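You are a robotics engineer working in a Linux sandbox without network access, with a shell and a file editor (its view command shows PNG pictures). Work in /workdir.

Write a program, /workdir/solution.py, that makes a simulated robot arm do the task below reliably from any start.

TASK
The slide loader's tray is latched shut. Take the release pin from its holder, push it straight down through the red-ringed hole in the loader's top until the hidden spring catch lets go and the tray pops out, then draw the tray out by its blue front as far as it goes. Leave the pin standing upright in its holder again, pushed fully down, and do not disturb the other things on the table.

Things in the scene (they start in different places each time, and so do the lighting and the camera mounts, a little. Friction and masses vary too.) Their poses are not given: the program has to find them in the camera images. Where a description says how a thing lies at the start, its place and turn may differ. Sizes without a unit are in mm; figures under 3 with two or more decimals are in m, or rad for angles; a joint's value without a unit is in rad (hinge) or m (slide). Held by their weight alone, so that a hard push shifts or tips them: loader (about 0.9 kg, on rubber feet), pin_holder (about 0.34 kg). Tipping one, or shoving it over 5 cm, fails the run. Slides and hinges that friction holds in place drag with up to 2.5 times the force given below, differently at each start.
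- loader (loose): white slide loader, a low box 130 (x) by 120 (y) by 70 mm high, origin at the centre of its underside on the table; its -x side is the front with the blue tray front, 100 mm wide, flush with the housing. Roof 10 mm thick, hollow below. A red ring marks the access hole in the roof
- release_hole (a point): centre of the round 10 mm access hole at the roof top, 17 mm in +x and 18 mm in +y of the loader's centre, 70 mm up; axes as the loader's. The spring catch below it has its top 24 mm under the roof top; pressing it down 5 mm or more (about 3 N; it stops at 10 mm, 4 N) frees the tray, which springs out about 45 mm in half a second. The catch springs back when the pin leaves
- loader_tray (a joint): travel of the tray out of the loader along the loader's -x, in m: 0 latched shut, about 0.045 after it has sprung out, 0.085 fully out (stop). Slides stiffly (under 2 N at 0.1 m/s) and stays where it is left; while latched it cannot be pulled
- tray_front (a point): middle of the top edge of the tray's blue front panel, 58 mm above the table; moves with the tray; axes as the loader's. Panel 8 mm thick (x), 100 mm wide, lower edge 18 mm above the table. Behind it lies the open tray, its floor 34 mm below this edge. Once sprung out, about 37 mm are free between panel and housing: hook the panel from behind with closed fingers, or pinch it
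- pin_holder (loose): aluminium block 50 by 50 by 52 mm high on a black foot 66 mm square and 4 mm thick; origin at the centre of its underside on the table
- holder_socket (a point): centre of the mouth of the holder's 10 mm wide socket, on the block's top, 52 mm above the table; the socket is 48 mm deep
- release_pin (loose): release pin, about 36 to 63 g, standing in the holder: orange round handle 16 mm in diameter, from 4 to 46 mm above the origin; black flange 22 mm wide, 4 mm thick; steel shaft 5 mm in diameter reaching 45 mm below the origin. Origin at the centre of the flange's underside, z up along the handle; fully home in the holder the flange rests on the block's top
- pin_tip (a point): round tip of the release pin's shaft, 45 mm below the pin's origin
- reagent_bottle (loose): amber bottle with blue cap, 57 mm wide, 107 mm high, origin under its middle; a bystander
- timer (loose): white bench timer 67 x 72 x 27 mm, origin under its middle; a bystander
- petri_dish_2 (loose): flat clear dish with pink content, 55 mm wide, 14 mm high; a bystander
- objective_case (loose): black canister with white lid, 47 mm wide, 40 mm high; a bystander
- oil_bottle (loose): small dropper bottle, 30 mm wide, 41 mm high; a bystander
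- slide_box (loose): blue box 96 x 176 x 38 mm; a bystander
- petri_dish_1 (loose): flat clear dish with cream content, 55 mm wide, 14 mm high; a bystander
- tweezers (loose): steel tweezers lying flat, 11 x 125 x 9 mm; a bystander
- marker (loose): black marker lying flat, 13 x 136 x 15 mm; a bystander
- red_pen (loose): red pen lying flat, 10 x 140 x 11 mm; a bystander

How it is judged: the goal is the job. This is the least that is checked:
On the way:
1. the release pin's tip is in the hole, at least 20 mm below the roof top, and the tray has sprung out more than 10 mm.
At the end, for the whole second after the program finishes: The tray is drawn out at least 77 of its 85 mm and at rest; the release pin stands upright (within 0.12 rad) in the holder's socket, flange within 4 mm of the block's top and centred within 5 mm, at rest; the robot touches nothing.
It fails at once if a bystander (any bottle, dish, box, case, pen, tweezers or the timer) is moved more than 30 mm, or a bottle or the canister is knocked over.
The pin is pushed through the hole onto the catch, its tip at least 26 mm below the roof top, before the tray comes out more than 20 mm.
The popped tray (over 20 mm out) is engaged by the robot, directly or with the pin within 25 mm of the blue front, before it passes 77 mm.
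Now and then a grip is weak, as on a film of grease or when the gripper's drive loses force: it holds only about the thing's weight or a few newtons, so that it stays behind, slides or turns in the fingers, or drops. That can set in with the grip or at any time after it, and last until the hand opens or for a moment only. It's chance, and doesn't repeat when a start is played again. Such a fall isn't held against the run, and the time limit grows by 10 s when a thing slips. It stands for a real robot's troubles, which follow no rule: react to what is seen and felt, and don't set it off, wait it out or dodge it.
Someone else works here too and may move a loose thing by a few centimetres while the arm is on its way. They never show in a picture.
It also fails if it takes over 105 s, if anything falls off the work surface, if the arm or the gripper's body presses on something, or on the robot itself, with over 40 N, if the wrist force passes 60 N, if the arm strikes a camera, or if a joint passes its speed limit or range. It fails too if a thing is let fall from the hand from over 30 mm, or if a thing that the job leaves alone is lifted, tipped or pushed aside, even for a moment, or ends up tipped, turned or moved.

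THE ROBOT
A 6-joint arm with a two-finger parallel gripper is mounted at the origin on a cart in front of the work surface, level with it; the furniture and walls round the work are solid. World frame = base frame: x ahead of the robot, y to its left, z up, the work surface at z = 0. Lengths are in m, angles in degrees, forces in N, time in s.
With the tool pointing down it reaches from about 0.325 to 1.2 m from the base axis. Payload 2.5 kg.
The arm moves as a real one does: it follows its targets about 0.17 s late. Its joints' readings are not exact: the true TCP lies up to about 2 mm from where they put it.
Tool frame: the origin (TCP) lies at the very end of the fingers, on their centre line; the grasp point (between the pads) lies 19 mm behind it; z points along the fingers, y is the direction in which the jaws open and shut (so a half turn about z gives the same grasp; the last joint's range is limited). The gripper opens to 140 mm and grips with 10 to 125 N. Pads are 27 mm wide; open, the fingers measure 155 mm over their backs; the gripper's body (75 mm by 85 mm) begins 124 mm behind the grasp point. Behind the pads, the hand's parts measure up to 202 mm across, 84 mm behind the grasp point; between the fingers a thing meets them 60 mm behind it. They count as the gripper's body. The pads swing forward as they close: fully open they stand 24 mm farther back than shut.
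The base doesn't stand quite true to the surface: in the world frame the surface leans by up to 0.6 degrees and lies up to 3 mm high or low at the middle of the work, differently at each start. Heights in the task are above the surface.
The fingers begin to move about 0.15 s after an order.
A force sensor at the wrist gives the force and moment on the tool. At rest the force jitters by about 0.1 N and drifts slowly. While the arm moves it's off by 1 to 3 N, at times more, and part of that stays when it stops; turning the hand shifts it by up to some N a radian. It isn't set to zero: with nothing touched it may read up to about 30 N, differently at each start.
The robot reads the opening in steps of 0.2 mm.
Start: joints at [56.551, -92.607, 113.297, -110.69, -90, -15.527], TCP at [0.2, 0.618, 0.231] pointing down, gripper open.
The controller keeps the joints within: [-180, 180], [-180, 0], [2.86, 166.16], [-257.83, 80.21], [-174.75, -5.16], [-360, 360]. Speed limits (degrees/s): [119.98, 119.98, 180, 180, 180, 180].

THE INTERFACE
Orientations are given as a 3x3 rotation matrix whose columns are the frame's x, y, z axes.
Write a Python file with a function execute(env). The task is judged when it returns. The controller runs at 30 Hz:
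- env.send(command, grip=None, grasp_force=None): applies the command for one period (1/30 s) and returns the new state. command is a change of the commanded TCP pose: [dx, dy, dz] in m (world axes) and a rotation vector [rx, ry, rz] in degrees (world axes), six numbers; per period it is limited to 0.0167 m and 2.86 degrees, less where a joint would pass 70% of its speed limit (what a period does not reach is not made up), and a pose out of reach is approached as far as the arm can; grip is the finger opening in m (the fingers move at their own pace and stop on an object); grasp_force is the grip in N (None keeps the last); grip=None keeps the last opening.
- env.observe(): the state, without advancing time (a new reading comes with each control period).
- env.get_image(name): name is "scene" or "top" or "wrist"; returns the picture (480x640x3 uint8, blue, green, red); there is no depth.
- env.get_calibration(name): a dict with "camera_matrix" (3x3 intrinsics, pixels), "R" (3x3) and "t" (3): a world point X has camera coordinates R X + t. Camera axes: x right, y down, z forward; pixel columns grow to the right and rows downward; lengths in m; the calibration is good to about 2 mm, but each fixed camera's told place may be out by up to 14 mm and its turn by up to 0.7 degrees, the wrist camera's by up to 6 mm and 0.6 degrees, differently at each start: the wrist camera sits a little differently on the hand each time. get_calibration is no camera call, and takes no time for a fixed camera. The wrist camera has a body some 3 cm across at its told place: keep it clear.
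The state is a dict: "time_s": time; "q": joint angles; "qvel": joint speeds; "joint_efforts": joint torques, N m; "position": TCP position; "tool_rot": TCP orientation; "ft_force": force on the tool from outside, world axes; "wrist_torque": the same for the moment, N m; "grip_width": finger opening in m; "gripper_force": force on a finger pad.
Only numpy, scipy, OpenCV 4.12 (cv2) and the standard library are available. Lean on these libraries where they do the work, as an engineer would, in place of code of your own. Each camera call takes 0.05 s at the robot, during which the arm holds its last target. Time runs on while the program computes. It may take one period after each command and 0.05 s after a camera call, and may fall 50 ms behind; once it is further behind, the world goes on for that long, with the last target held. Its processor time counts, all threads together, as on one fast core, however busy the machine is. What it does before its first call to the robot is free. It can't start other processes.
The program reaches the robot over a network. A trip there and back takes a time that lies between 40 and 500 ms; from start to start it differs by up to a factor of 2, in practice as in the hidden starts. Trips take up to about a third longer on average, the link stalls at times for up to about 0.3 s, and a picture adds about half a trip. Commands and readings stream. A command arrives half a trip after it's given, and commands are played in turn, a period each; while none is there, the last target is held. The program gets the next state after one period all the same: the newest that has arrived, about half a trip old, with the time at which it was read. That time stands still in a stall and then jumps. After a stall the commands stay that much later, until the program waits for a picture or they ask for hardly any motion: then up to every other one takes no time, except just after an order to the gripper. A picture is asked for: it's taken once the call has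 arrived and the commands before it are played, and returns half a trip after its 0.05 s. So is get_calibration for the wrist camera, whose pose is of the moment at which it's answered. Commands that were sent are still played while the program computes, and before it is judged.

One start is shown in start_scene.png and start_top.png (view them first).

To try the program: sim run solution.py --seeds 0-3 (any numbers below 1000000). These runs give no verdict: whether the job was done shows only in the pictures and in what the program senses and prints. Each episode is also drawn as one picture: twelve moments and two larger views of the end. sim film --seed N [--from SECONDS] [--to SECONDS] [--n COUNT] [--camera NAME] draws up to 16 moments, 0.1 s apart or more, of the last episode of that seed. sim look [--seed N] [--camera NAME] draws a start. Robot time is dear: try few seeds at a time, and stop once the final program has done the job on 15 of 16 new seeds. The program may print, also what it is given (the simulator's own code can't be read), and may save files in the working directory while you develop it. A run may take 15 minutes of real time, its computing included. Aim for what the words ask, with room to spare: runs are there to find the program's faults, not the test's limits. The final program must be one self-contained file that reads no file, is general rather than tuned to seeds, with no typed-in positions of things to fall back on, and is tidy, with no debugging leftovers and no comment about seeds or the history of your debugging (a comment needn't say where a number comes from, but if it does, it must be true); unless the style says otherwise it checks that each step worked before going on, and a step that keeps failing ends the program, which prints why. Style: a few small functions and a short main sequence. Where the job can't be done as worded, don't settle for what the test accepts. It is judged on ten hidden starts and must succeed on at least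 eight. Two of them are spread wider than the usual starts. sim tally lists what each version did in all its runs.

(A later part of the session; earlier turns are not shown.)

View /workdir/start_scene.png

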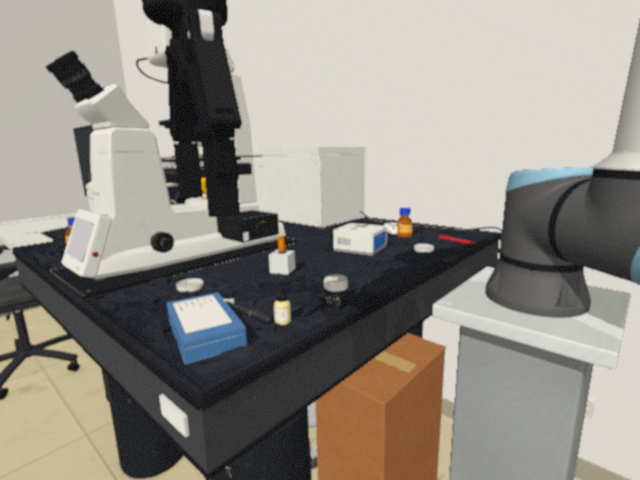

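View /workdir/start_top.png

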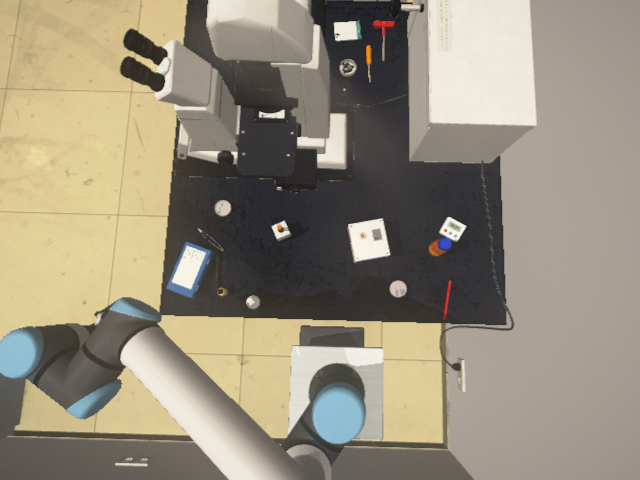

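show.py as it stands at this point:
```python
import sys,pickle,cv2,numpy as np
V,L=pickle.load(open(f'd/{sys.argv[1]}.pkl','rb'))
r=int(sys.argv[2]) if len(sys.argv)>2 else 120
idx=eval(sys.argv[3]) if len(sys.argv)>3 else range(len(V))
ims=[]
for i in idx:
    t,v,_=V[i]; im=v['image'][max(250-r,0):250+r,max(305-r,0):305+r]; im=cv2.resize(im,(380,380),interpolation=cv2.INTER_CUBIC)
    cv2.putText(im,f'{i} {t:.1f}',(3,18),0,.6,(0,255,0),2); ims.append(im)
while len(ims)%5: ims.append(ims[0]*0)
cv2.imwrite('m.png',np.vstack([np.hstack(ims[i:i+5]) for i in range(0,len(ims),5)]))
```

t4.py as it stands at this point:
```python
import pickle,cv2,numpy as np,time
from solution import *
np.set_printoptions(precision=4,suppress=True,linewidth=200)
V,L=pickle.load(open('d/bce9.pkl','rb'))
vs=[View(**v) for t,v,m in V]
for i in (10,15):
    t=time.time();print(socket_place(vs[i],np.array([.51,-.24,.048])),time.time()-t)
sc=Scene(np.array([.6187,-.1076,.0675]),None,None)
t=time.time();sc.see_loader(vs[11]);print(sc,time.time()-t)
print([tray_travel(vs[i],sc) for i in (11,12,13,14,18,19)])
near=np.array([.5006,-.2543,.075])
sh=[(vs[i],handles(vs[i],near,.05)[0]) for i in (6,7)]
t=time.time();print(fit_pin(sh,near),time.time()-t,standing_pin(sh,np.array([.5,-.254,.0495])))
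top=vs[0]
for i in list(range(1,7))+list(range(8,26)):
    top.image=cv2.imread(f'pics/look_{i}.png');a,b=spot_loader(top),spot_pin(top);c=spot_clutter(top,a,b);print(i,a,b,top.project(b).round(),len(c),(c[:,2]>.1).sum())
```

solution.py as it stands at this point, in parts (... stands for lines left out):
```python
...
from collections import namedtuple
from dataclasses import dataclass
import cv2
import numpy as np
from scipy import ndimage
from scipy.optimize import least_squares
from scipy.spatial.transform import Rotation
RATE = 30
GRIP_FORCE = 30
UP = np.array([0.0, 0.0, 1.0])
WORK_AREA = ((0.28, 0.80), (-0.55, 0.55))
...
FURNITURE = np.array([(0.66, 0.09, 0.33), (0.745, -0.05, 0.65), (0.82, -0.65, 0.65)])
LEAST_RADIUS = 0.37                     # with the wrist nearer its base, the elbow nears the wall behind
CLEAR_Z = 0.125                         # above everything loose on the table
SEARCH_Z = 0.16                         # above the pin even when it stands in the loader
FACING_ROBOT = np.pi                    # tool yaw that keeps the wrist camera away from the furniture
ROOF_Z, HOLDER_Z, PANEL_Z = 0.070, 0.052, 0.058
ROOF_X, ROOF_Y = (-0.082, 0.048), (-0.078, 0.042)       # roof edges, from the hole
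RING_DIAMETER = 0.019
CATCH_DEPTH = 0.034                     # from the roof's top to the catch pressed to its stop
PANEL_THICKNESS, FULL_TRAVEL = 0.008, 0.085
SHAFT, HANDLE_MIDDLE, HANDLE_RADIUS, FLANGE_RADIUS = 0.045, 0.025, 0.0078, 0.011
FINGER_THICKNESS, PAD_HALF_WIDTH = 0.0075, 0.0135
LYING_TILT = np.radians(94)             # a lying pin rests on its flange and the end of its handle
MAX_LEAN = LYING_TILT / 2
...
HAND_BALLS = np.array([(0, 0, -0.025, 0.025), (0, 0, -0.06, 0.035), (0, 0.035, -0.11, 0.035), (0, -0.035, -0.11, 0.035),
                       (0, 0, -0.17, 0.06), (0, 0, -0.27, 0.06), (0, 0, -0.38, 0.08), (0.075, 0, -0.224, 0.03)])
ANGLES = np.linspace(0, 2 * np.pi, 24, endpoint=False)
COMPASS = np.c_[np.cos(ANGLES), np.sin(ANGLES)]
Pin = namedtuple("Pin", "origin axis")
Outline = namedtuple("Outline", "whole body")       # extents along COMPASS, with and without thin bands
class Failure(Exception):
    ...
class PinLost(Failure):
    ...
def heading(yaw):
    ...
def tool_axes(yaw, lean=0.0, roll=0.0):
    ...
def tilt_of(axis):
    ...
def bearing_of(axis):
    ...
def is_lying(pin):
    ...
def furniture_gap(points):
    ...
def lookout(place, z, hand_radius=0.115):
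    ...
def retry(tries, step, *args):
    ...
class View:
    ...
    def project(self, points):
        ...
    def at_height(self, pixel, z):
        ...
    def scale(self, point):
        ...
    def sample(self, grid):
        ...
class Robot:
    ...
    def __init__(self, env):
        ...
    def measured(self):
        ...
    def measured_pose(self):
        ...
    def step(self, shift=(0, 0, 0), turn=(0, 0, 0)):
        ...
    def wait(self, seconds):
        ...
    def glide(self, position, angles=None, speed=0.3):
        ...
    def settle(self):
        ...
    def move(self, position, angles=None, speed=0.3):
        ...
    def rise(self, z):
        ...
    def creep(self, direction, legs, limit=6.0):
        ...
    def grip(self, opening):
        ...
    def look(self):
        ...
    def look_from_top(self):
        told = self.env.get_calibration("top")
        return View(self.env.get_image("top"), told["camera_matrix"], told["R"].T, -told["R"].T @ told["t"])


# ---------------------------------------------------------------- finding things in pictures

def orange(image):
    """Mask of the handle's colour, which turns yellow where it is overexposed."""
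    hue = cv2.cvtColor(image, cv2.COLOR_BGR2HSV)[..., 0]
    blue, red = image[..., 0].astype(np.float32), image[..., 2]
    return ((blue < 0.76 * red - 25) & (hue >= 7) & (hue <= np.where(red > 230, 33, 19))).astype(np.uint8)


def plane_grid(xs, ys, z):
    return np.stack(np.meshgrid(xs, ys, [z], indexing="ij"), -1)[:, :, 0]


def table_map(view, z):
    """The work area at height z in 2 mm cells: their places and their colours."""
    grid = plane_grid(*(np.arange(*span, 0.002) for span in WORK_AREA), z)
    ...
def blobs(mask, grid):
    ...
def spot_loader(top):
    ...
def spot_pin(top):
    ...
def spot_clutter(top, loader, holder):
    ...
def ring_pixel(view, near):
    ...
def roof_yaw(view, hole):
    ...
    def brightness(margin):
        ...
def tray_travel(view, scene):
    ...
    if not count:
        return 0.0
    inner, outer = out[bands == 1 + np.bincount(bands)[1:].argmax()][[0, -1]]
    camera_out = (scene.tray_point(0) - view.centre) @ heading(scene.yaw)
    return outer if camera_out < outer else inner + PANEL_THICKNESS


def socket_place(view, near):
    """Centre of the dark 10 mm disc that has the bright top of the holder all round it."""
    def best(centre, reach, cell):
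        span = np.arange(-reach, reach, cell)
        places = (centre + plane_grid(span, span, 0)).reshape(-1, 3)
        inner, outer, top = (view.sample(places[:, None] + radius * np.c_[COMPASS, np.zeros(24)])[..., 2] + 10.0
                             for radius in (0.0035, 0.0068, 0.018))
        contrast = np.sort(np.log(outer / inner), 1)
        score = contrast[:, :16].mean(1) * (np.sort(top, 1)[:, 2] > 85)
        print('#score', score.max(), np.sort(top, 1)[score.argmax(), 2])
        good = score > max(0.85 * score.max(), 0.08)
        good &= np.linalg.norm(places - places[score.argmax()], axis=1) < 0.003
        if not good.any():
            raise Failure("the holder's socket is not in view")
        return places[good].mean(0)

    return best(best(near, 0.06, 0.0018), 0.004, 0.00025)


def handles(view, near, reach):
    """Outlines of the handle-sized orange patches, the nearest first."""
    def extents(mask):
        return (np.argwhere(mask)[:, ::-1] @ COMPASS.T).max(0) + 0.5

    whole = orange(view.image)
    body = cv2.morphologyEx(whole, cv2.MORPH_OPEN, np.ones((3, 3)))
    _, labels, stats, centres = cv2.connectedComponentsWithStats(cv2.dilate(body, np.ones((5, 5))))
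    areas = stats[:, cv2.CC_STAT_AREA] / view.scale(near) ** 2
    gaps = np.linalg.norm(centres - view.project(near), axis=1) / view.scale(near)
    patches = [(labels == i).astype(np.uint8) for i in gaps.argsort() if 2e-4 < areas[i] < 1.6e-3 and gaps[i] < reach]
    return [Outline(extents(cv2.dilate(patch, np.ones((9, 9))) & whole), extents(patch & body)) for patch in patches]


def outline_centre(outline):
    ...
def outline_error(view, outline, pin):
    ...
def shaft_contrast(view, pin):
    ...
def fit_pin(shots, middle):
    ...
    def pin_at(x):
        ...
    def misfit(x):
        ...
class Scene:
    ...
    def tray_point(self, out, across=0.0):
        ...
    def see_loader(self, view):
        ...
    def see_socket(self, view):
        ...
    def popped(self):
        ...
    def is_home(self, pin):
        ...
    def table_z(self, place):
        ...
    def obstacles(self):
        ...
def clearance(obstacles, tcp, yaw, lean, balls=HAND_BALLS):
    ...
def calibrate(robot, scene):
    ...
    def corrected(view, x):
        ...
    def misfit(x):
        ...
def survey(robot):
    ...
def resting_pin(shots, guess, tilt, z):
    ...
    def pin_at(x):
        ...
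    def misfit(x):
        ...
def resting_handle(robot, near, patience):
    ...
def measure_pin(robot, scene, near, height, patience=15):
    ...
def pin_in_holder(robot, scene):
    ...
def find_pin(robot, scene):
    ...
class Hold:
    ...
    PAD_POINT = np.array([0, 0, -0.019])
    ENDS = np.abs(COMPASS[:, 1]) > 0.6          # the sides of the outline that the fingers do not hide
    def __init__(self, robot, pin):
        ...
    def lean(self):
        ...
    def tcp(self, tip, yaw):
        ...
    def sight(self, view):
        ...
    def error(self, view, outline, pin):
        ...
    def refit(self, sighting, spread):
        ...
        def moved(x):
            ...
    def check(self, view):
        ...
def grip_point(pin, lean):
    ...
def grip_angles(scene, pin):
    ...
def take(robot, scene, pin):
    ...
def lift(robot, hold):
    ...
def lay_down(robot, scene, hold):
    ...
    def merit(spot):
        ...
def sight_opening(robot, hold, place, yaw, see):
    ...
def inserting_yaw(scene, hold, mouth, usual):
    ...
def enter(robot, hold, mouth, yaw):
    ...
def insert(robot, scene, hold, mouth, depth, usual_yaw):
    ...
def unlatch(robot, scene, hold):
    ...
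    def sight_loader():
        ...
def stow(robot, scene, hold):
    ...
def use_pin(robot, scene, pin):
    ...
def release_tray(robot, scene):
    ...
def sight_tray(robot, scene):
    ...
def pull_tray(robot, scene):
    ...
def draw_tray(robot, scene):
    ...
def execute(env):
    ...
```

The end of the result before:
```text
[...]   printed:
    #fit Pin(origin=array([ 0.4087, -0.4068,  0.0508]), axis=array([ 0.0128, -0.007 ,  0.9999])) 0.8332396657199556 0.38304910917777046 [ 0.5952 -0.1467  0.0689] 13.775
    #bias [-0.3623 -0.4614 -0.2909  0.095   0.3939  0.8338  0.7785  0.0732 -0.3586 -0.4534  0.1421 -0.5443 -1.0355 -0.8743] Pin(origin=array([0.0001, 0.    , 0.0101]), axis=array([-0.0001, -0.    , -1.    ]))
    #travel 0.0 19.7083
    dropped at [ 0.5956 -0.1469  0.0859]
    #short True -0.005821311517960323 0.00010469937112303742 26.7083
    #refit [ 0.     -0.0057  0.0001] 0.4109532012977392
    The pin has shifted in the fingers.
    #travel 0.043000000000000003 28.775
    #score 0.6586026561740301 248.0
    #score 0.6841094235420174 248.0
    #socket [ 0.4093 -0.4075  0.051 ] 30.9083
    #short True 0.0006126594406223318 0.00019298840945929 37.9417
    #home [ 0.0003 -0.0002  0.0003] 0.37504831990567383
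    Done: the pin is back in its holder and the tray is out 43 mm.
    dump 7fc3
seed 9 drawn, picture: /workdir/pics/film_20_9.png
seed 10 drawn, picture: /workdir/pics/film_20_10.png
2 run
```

```bash
cd /workdir; python3 show.py 47ff 130 '[14,15,16,17,18,19,20,21,22,27,28,32,33,-2,-1]'; mv m.png m1.png; python3 show.py b673 240 'range(8,len(V))'; mv m.png m2.png;  python3 show.py 54b3 100 'range(7,22)'; python3 -c "
import pickle,numpy as np
np.set_printoptions(precision=4,suppress=True,linewidth=200)
V,L=pickle.load(open('d/54b3.pkl','rb'))
print(L[(L[:,0]>17)&(L[:,0]<30)][::8][:,[0,1,2,3,4,5,6,7,8,9,10,11]])
V,L=pickle.load(open('d/47ff.pkl','rb'))
print(L[(L[:,0]>89)&(L[:,0]<93)][::5][:,[0,1,2,3,7,8,9,10,11]])"
```

View /workdir/m1.png

View /workdir/m2.png

View /workdir/m.png

```text
[[17.3     0.4786  0.3328  0.0608  0.4787  0.3328  0.0608 -4.7909 -1.8547 -5.677   0.0499  0.    ]
 [17.5667  0.4786  0.3328  0.0608  0.4787  0.3328  0.0608 -4.765  -1.8205 -5.7478  0.0499  0.    ]
 [17.8333  0.4788  0.3329  0.0609  0.4787  0.3328  0.0608 -4.5874 -1.5905 -4.0948  0.0144 29.4524]
 [18.3833  0.4788  0.3329  0.0609  0.4787  0.3328  0.0654 -4.6959 -1.4497 -4.0815  0.0144 29.4522]
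 [18.65    0.4784  0.3327  0.0645  0.4787  0.3328  0.1084 -5.1683 -2.2211 -7.3138  0.0144 29.3722]
 [18.9167  0.4787  0.3328  0.1003  0.4787  0.3328  0.1582 -4.7006  0.2621 -6.5166  0.0144 29.3696]
 [19.1833  0.479   0.3329  0.1489  0.4787  0.3328  0.1751 -6.5995 -2.77   -5.0389  0.0144 29.3702]
 [19.45    0.4789  0.3328  0.173   0.4817  0.3065  0.1751 -4.6818 -1.3579 -5.7369  0.0144 29.3701]
 [19.7167  0.481   0.3137  0.175   0.4905  0.2291  0.1751 -5.0713  0.2238 -6.1591  0.0144 29.37  ]
 [19.9833  0.4893  0.2447  0.1751  0.4995  0.1501  0.1751 -5.6059 -1.1688 -5.2888  0.0144 29.37  ]
 [20.25    0.4984  0.1662  0.1751  0.5085  0.0711  0.1751 -4.7413 -1.9001 -6.6549  0.0144 29.3666]
 [20.5167  0.5074  0.0873  0.175   0.5176 -0.0079  0.1751 -3.9742 -2.8463 -6.276   0.0144 29.3619]
 [20.7833  0.5164  0.0085  0.1751  0.5266 -0.0869  0.1751 -5.4063 -1.6597 -7.4103  0.0144 29.3566]
 [21.05    0.5254 -0.0705  0.1751  0.5354 -0.1643  0.1751 -4.879  -2.6306 -4.9432  0.0144 29.3543]
 [21.3167  0.5342 -0.148   0.1751  0.5384 -0.1906  0.1751 -5.1696 -3.3201 -7.8794  0.0144 29.3546]
 [21.5833  0.5381 -0.1871  0.175   0.5384 -0.1906  0.1751 -4.9345 -2.8107 -6.5359  0.0144 29.3549]
 [22.2083  0.5384 -0.1906  0.175   0.5384 -0.1906  0.1751 -5.1318 -1.6504 -6.4149  0.0144 29.3546]
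 [22.475   0.5384 -0.1906  0.175   0.5355 -0.1913  0.1701 -4.8501 -1.715  -6.2227  0.0144 29.3553]
 [22.7417  0.5359 -0.1912  0.171   0.5182 -0.1953  0.1404 -5.4131 -2.0803 -5.1564  0.0144 29.3486]
 [23.0083  0.521  -0.1945  0.1452  0.5055 -0.1983  0.1186 -4.3904 -1.2521 -5.9343  0.0144 29.3144]
 [23.275   0.5072 -0.1976  0.1214  0.5051 -0.1984  0.1179 -4.1281 -1.559  -6.2669  0.0144 29.3475]
 [23.5417  0.5063 -0.1989  0.1192  0.5051 -0.1984  0.1179 -0.7405  1.3106 12.3874  0.0144 31.039 ]
 [23.8083  0.5063 -0.199   0.1192  0.5051 -0.1984  0.1179 -0.8534  0.9568 12.3497  0.0144 31.0333]
 [24.075   0.5063 -0.199   0.1191  0.5051 -0.1984  0.1179 -0.8673  0.7653 12.2984  0.0144 31.0318]
 [24.3417  0.5063 -0.199   0.1192  0.5051 -0.1984  0.1179 -0.883   0.8496 12.2918  0.0144 31.0314]
 [24.6083  0.5062 -0.199   0.1192  0.5051 -0.1984  0.1179 -0.8806  0.956  12.3554  0.0144 31.0312]
 [24.875   0.5063 -0.199   0.1192  0.5051 -0.1984  0.1179 -0.9327  0.8972 12.328   0.0144 31.0318]
 [25.1417  0.5062 -0.199   0.1191  0.506  -0.1988  0.1188 -0.9488  0.9157 12.3835  0.0144 31.0313]
 [25.4083  0.5062 -0.199   0.119   0.5051 -0.1984  0.1179  0.6629  1.129  16.5164  0.0144 31.4188]
 [25.675   0.5057 -0.1989  0.1186  0.5051 -0.1984  0.1179  0.1793 -1.2302 19.1556  0.0144 31.5505]
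 [25.9417  0.5056 -0.1989  0.1185  0.5051 -0.1984  0.1179 -0.1905 -1.4478 19.0806  0.0144 31.5433]
 [26.2083  0.504  -0.1978  0.1169  0.5051 -0.1984  0.1179 -5.026  -1.7066 -5.8225  0.0174  0.    ]
 [26.475   0.504  -0.1978  0.1167  0.5051 -0.1984  0.1179 -5.0126 -1.7097 -5.6131  0.0174  0.    ]
 [26.7417  0.504  -0.1978  0.1167  0.5051 -0.1984  0.1179 -5.0405 -1.7459 -5.7118  0.0174  0.    ]
 [27.0083  0.504  -0.1978  0.1167  0.5051 -0.1984  0.1179 -5.0353 -1.7466 -5.7425  0.0174  0.    ]
 [27.275   0.5039 -0.1978  0.1167  0.504  -0.1977  0.1179 -4.9806 -1.7635 -5.6037  0.0174  0.    ]
 [27.5417  0.5038 -0.1977  0.1179  0.504  -0.1977  0.1551 -5.0035 -1.9919 -6.7951  0.0174  0.    ]
 [27.8083  0.5042 -0.1979  0.1468  0.504  -0.1977  0.1585 -5.1256 -1.5178 -4.4766  0.0174  0.    ]
 [28.075   0.5041 -0.1978  0.1577  0.504  -0.1977  0.1585 -3.7374 -1.4671 -6.237   0.      0.    ]
 [28.3417  0.5034 -0.1975  0.1577  0.504  -0.1977  0.1585 -5.818  -2.1423 -5.2029  0.      0.    ]
 [28.6083  0.5036 -0.1978  0.1585  0.504  -0.1977  0.1585 -5.481  -1.756  -6.1416  0.0041  0.    ]
 [28.875   0.5039 -0.1978  0.1585  0.504  -0.1977  0.1585 -5.0709 -1.8198 -5.8689  0.0339  0.    ]
 [29.1417  0.5039 -0.1977  0.1585  0.504  -0.1977  0.16   -5.0112 -1.7205 -5.7273  0.0339  0.    ]
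 [29.4083  0.504  -0.1978  0.1597  0.504  -0.1977  0.16   -4.7815 -1.4201 -5.7005  0.038   0.    ]
 [29.675   0.5039 -0.1978  0.16    0.504  -0.1977  0.16   -5.7756 -2.1945 -4.9292  0.1042  0.    ]
 [29.9417  0.504  -0.1978  0.16    0.504  -0.1977  0.16   -4.7184 -0.7757 -5.769   0.12    0.    ]]
[[89.0167  0.4574 -0.3278  0.0165  2.0673 -6.9099  0.3404  0.0339  0.    ]
 [89.1833  0.4574 -0.3279  0.0154  2.0927 -7.0758  0.1782  0.0339  0.    ]
 [89.35    0.4574 -0.3278  0.0144  2.3199 -6.7668  0.386   0.0339  0.    ]
 [89.5167  0.4574 -0.3278  0.0134  2.1395 -6.8818  0.4703  0.0339  0.    ]
 [89.6833  0.4574 -0.3279  0.0123  2.2588 -6.8547  0.128   0.0339  0.    ]
 [90.0417  0.4575 -0.3279  0.0119  2.2934 -6.9595  0.2376  0.0339  0.    ]
 [90.2083  0.4574 -0.3278  0.0118  2.2588 -7.0053  0.3246  0.022   0.    ]
 [90.375   0.4575 -0.3279  0.0119  1.9538 -6.9747  1.3315  0.0128 30.5755]
 [90.7333  0.4575 -0.3279  0.012   2.0455 -7.4968  1.596   0.0142 15.7168]
 [90.9     0.4575 -0.3279  0.0121  2.2093 -7.3008  0.2844  0.0142 15.6767]
 [91.0667  0.4573 -0.3279  0.0175  2.159  -6.9074  1.9846  0.0128  5.6214]
 [91.2333  0.4575 -0.3279  0.0388  2.0399 -7.5296 -0.3261  0.      0.    ]
 [91.4     0.4577 -0.328   0.0692  0.7942 -7.1211 -0.4012  0.      0.    ]
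 [91.5667  0.4578 -0.328   0.1012  2.1597 -6.7159 -0.3014  0.      0.    ]
 [91.7333  0.4578 -0.328   0.1333  2.041  -6.3575  0.8425  0.      0.    ]
 [91.9     0.4579 -0.3281  0.1624  2.0778 -6.8126  1.731   0.      0.    ]
 [92.0667  0.4577 -0.328   0.1765  2.4062 -7.002   1.05    0.      0.    ]
 [92.2333  0.4574 -0.3278  0.1789  2.396  -6.0493 -0.6646  0.      0.    ]
 [92.4     0.4569 -0.3279  0.1781  3.2528 -5.198  -0.1609  0.      0.    ]
 [92.5667  0.4566 -0.3284  0.1774  3.0872 -6.3446 -0.6923  0.      0.    ]
 [92.7333  0.4565 -0.3283  0.1771  2.5825 -8.257   0.271   0.      0.    ]
 [92.9     0.4567 -0.3282  0.1778  2.0556 -8.3897  1.4528  0.      0.    ]]
```

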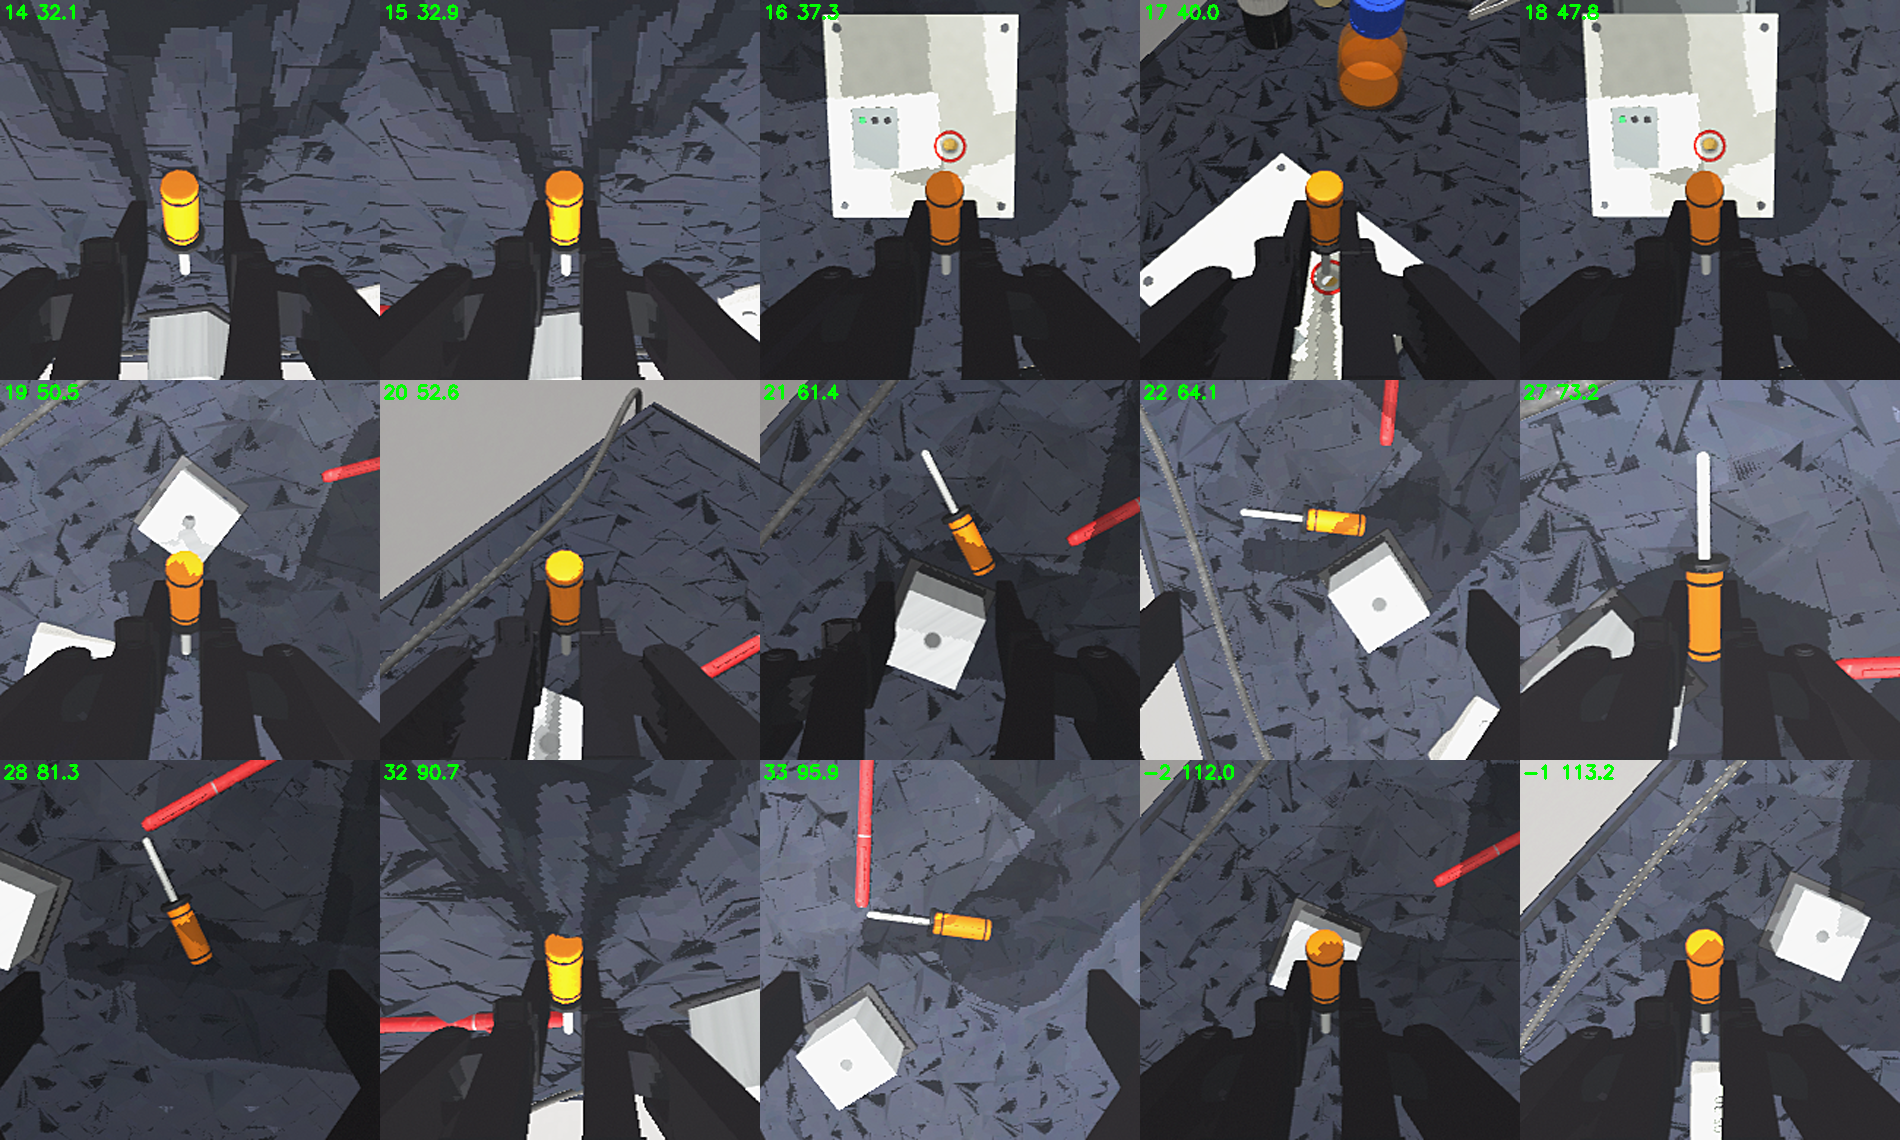

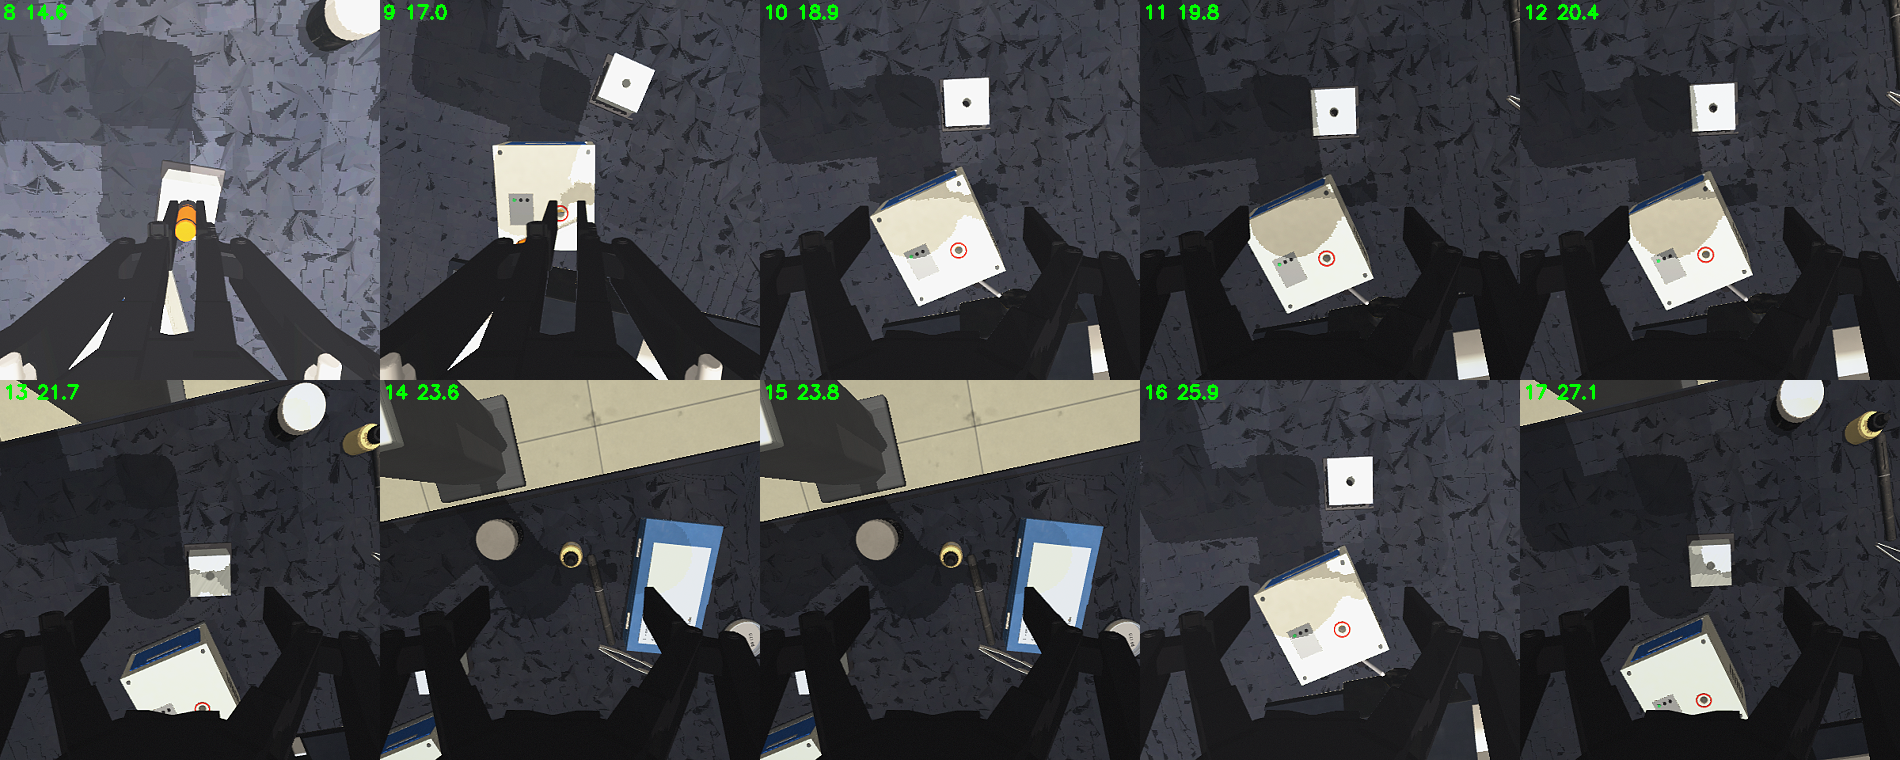

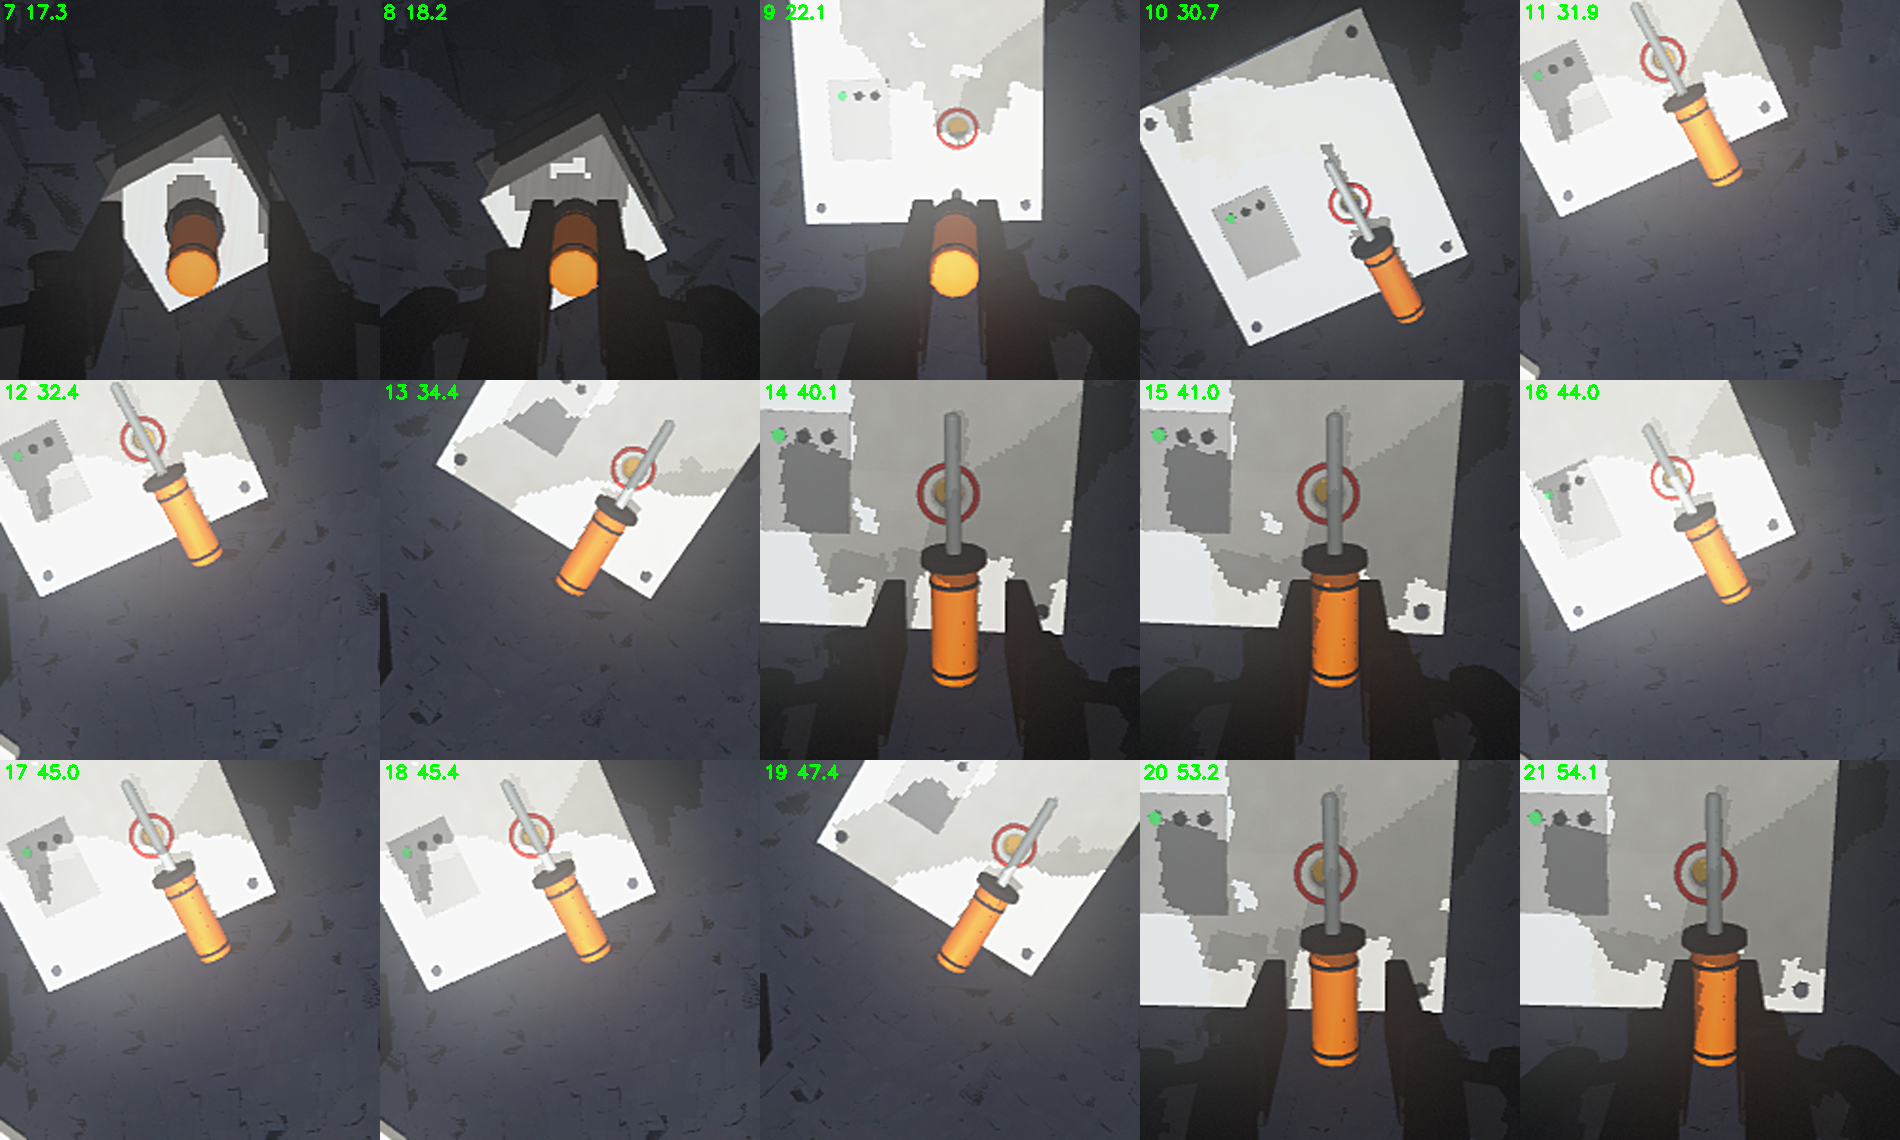

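```bash
cd /workdir; python3 - <<'E'
s=open('solution.py').read()
def rep(a,b):
    global s
    assert s.count(a)==1,a
    s=s.replace(a,b)
def between(a,b,new):
    global s
    i=s.index(a);j=s.index(b,i);s=s[:i]+new+s[j:]
between("def orange(","def plane_grid",'''def orange(image):
    """Mask of the handle's colour, by channel differences, which glare leaves alone. Overexposed, it is yellow."""
    blue, green, red = cv2.split(image.astype(np.float32))
    plain = (red - green > 10 + 0.1 * red) & (green - blue > 0.25 * (red - blue))
    overexposed = (red > 225) & (red - blue > 85) & (green - blue > 50)
    return (plain | overexposed).astype(np.uint8)


''')
between("def socket_place(","def handles(",'''def socket_place(view, near):
    """Centre of the darker 10 mm disc in the middle of the holder's grey top (the table is dark or bluish)."""
    def circles(places, radius):
        blue, _, red = cv2.split(view.sample(places[:, None] + radius * np.c_[COMPASS, np.zeros(len(COMPASS))]))
        return np.maximum(red - 2.0 * cv2.subtract(blue, red), 20), red + 10.0

    def square(centre, reach, cell):
        span = np.arange(-reach, reach, cell)
        return (centre + plane_grid(span, span, 0)).reshape(-1, 3)

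    def best(places):
        contrast = np.log(circles(places, 0.0068)[1] / circles(places, 0.0035)[1])
        score = np.sort(contrast, 1)[:, :18].mean(1)
        print("#score", score.max(), len(places))
        if score.max() < 0.04:
            raise Failure("the holder's socket does not show")
        peak = (score > 0.85 * score.max()) & (np.linalg.norm(places - places[score.argmax()], axis=1) < 0.003)
        return places[peak].mean(0)

    places = square(near, 0.055, 0.0015)
    top = np.sort(np.hstack([circles(places, radius)[0] for radius in (0.012, 0.02)]), 1)[:, 3]
    on_top = (top > 70) & (top > 1.4 * np.median(circles(places, 0.046)[0], 1))
    if not on_top.any():
        raise Failure("the holder is not in view")
    return best(square(best(places[on_top]), 0.003, 0.00025))


''')
open('solution.py','w').write(s)
E
cat > t6.py <<'E'
import pickle,cv2,numpy as np,io,contextlib
from solution import *
np.set_printoptions(precision=4,suppress=True,linewidth=200)
S={'47ff':(.5334,-.4203,.0501),'54b3':(.4789,.334,.0508),'4d75':(.4348,-.3076,.048),'d6f7':(.513,-.399,.0532),'0a6d':(.3731,.2015,.0494),'bce9':(.5,-.254,.048),'7fc3':(.4092,-.4072,.051),'b673':(.4516,.147,.0515),'234c':(.489,.2616,.054)}
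tiles=[];mt=[]
for f,s in S.items():
    V,L=pickle.load(open(f'd/{f}.pkl','rb'));s=np.array(s)
    for i,(t,v,(p,R)) in enumerate(V):
        if i==0: continue
        v=View(**v)
        w=L[np.abs(L[:,0]-t).argmin(),10]
        if .013<w<.016 and abs(R[2,2])>.99:
            c=v.image[215:335,265:345].copy();m=orange(c);c=cv2.resize(c,None,fx=2,fy=2,interpolation=0);cv2.drawContours(c,cv2.findContours(cv2.resize(m,None,fx=2,fy=2,interpolation=0),cv2.RETR_LIST,1)[0],-1,(0,255,0),1);mt.append(c)
        u=v.project(s)
        if i>8 and p[2]>.14 and abs(R[2,2])>.99 and 50<u[0]<590 and 50<u[1]<262:
            o=io.StringIO()
            try:
                with contextlib.redirect_stdout(o): r=(socket_place(v,s+[.01,-.01,0])-s)[:2]*1000
            except Failure as e: r=e
            print(f,i,u.round(),r,o.getvalue().split()[1:5:1])
            x,y=u.astype(int);c=cv2.resize(v.image[y-45:y+45,x-45:x+45],(190,190));cv2.putText(c,f'{f} {i}',(2,14),0,.5,(0,255,0),1);tiles.append(c)
def mont(t,n):
    while len(t)%n:t.append(t[0]*0)
    return np.vstack([np.hstack(t[i:i+n]) for i in range(0,len(t),n)])
cv2.imwrite('m.png',mont(tiles,10));cv2.imwrite('m1.png',mont(mt,12))
top=View(**V[0][1])
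for i in list(range(1,7))+list(range(8,26)):
    top.image=cv2.imread(f'pics/look_{i}.png');a,b=spot_loader(top),spot_pin(top);c=spot_clutter(top,a,b);print(top.project(b).round(),(c[:,2]>.1).sum(),end=' ')
E
python3 t6.py
```

View /workdir/m.png

View /workdir/m1.png

```text
47ff 13 [119.  55.] [2.5294 3.5784] ['0.8896622875381893', '202', '#score', '0.924639923683976']
47ff 19 [304. 216.] [0.7035 0.3663] ['0.23326976848237646', '228', '#score', '0.258056522155109']
47ff 36 [172. 220.] [0.8617 2.3883] ['0.8205717752860902', '245', '#score', '0.8756130493600359']
47ff 39 [294. 259.] the holder's socket does not show ['-0.04751150746068911', '1']
47ff 40 [382. 240.] [ 0.0865 -0.4135] ['0.25827284587643917', '268', '#score', '0.25827284587643917']
54b3 30 [309. 213.] [-0.0169  0.098 ] ['0.642890327795886', '205', '#score', '0.6580291087833149']
4d75 11 [219. 206.] [1.1085 0.3632] ['0.8393290697458263', '240', '#score', '0.9142406107128996']
4d75 12 [219. 206.] [1.114  0.3904] ['0.839234890777608', '225', '#score', '0.9066757585877178']
4d75 13 [296. 167.] [0.5   0.125] ['0.8613498929321954', '145', '#score', '0.9457367507814678']
4d75 16 [305. 213.] [ 0.0185 -0.0278] ['0.31837588969708003', '183', '#score', '0.32381959528999305']
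4d75 23 [305. 237.] [-4.5     1.5625] ['0.18995136009991961', '62', '#score', '0.20383371720096813']
4d75 24 [306. 227.] [-7.9271 -3.9375] ['0.13358489719643662', '65', '#score', '0.24403487177258476']
4d75 25 [306. 227.] [-7.      3.6562] ['0.14000350850613638', '67', '#score', '0.14000350850613638']
4d75 26 [314. 233.] [-5.9012 -6.9477] ['0.1703151925110627', '64', '#score', '0.18471470132809728']
4d75 32 [306. 214.] [ 0.0682 -0.5682] ['0.34127480303192276', '135', '#score', '0.35556049593426015']
d6f7 11 [ 72. 232.] [1.4222 2.5667] ['0.9592671080404376', '344', '#score', '0.9592671080404376']
d6f7 12 [ 72. 232.] [1.4148 2.5852] ['0.9604892116871029', '344', '#score', '0.9604892116871029']
d6f7 21 [305. 212.] [-0.0563  0.1585] ['0.6408132895506197', '166', '#score', '0.6602308491173571']
d6f7 29 [305. 214.] [-0.0586 -0.3398] ['0.35481330198871347', '173', '#score', '0.3639206326490794']
0a6d 12 [308. 190.] [0.25   0.2201] ['0.9204617905616806', '84', '#score', '0.9625265166949712']
bce9 10 [308. 239.] [0.0088 0.6228] ['0.7937223621547355', '129', '#score', '0.8124755723984346']
bce9 14 [124. 172.] [1.4241 2.625 ] ['0.3815951430106222', '227', '#score', '0.39401221485475735']
7fc3 12 [301. 218.] [ 0.0254 -0.2899] ['0.6983802096678219', '107', '#score', '0.6994429259819583']
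b673 9 [375. 112.] [0.1895 0.2419] ['0.6657405242870317', '162', '#score', '0.6997206787883861']
b673 10 [325. 136.] [0.3098 0.4022] ['0.9210370613312135', '116', '#score', '0.9899590019150732']
b673 11 [309. 148.] [0.7071 0.4357] ['1.149580480480982', '105', '#score', '1.3709502672564386']
b673 12 [308. 143.] [0.7778 0.4944] ['1.0346578547726069', '112', '#score', '1.1906161785863327']
b673 13 [329. 252.] [0.373  0.5082] ['0.45867252946662035', '157', '#score', '0.48047800110169764']
b673 16 [330. 135.] [0.4295 0.3077] ['0.8765759498089213', '112', '#score', '1.0236928674557917']
b673 17 [305. 239.] [0.25   0.5938] ['0.5164119423454754', '164', '#score', '0.5567342527079062']
234c 9 [581.  68.] [-1.3672 -1.1328] ['0.9106033331377039', '370', '#score', '0.9701839342781636']
234c 10 [433. 159.] [-0.4672 -0.25  ] ['0.9634868781563467', '157', '#score', '0.9915389451865361']
[438. 227.] 36 [415. 240.] 36 [433. 260.] 39 [455. 244.] 41 [283. 284.] 38 [264. 244.] 42 [457. 230.] 39 [297. 261.] 43 [250. 250.] 38 [454. 267.] 38 [294. 281.] 42 [413. 239.] 40 [448. 213.] 43 [235. 240.] 40 [283. 270.] 43 [426. 243.] 39 [289. 251.] 37 [307. 237.] 41 [253. 257.] 40 [287. 264.] 37 [262. 239.] 34 [293. 265.] 41 [425. 221.] 37 [455. 240.] 37
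```

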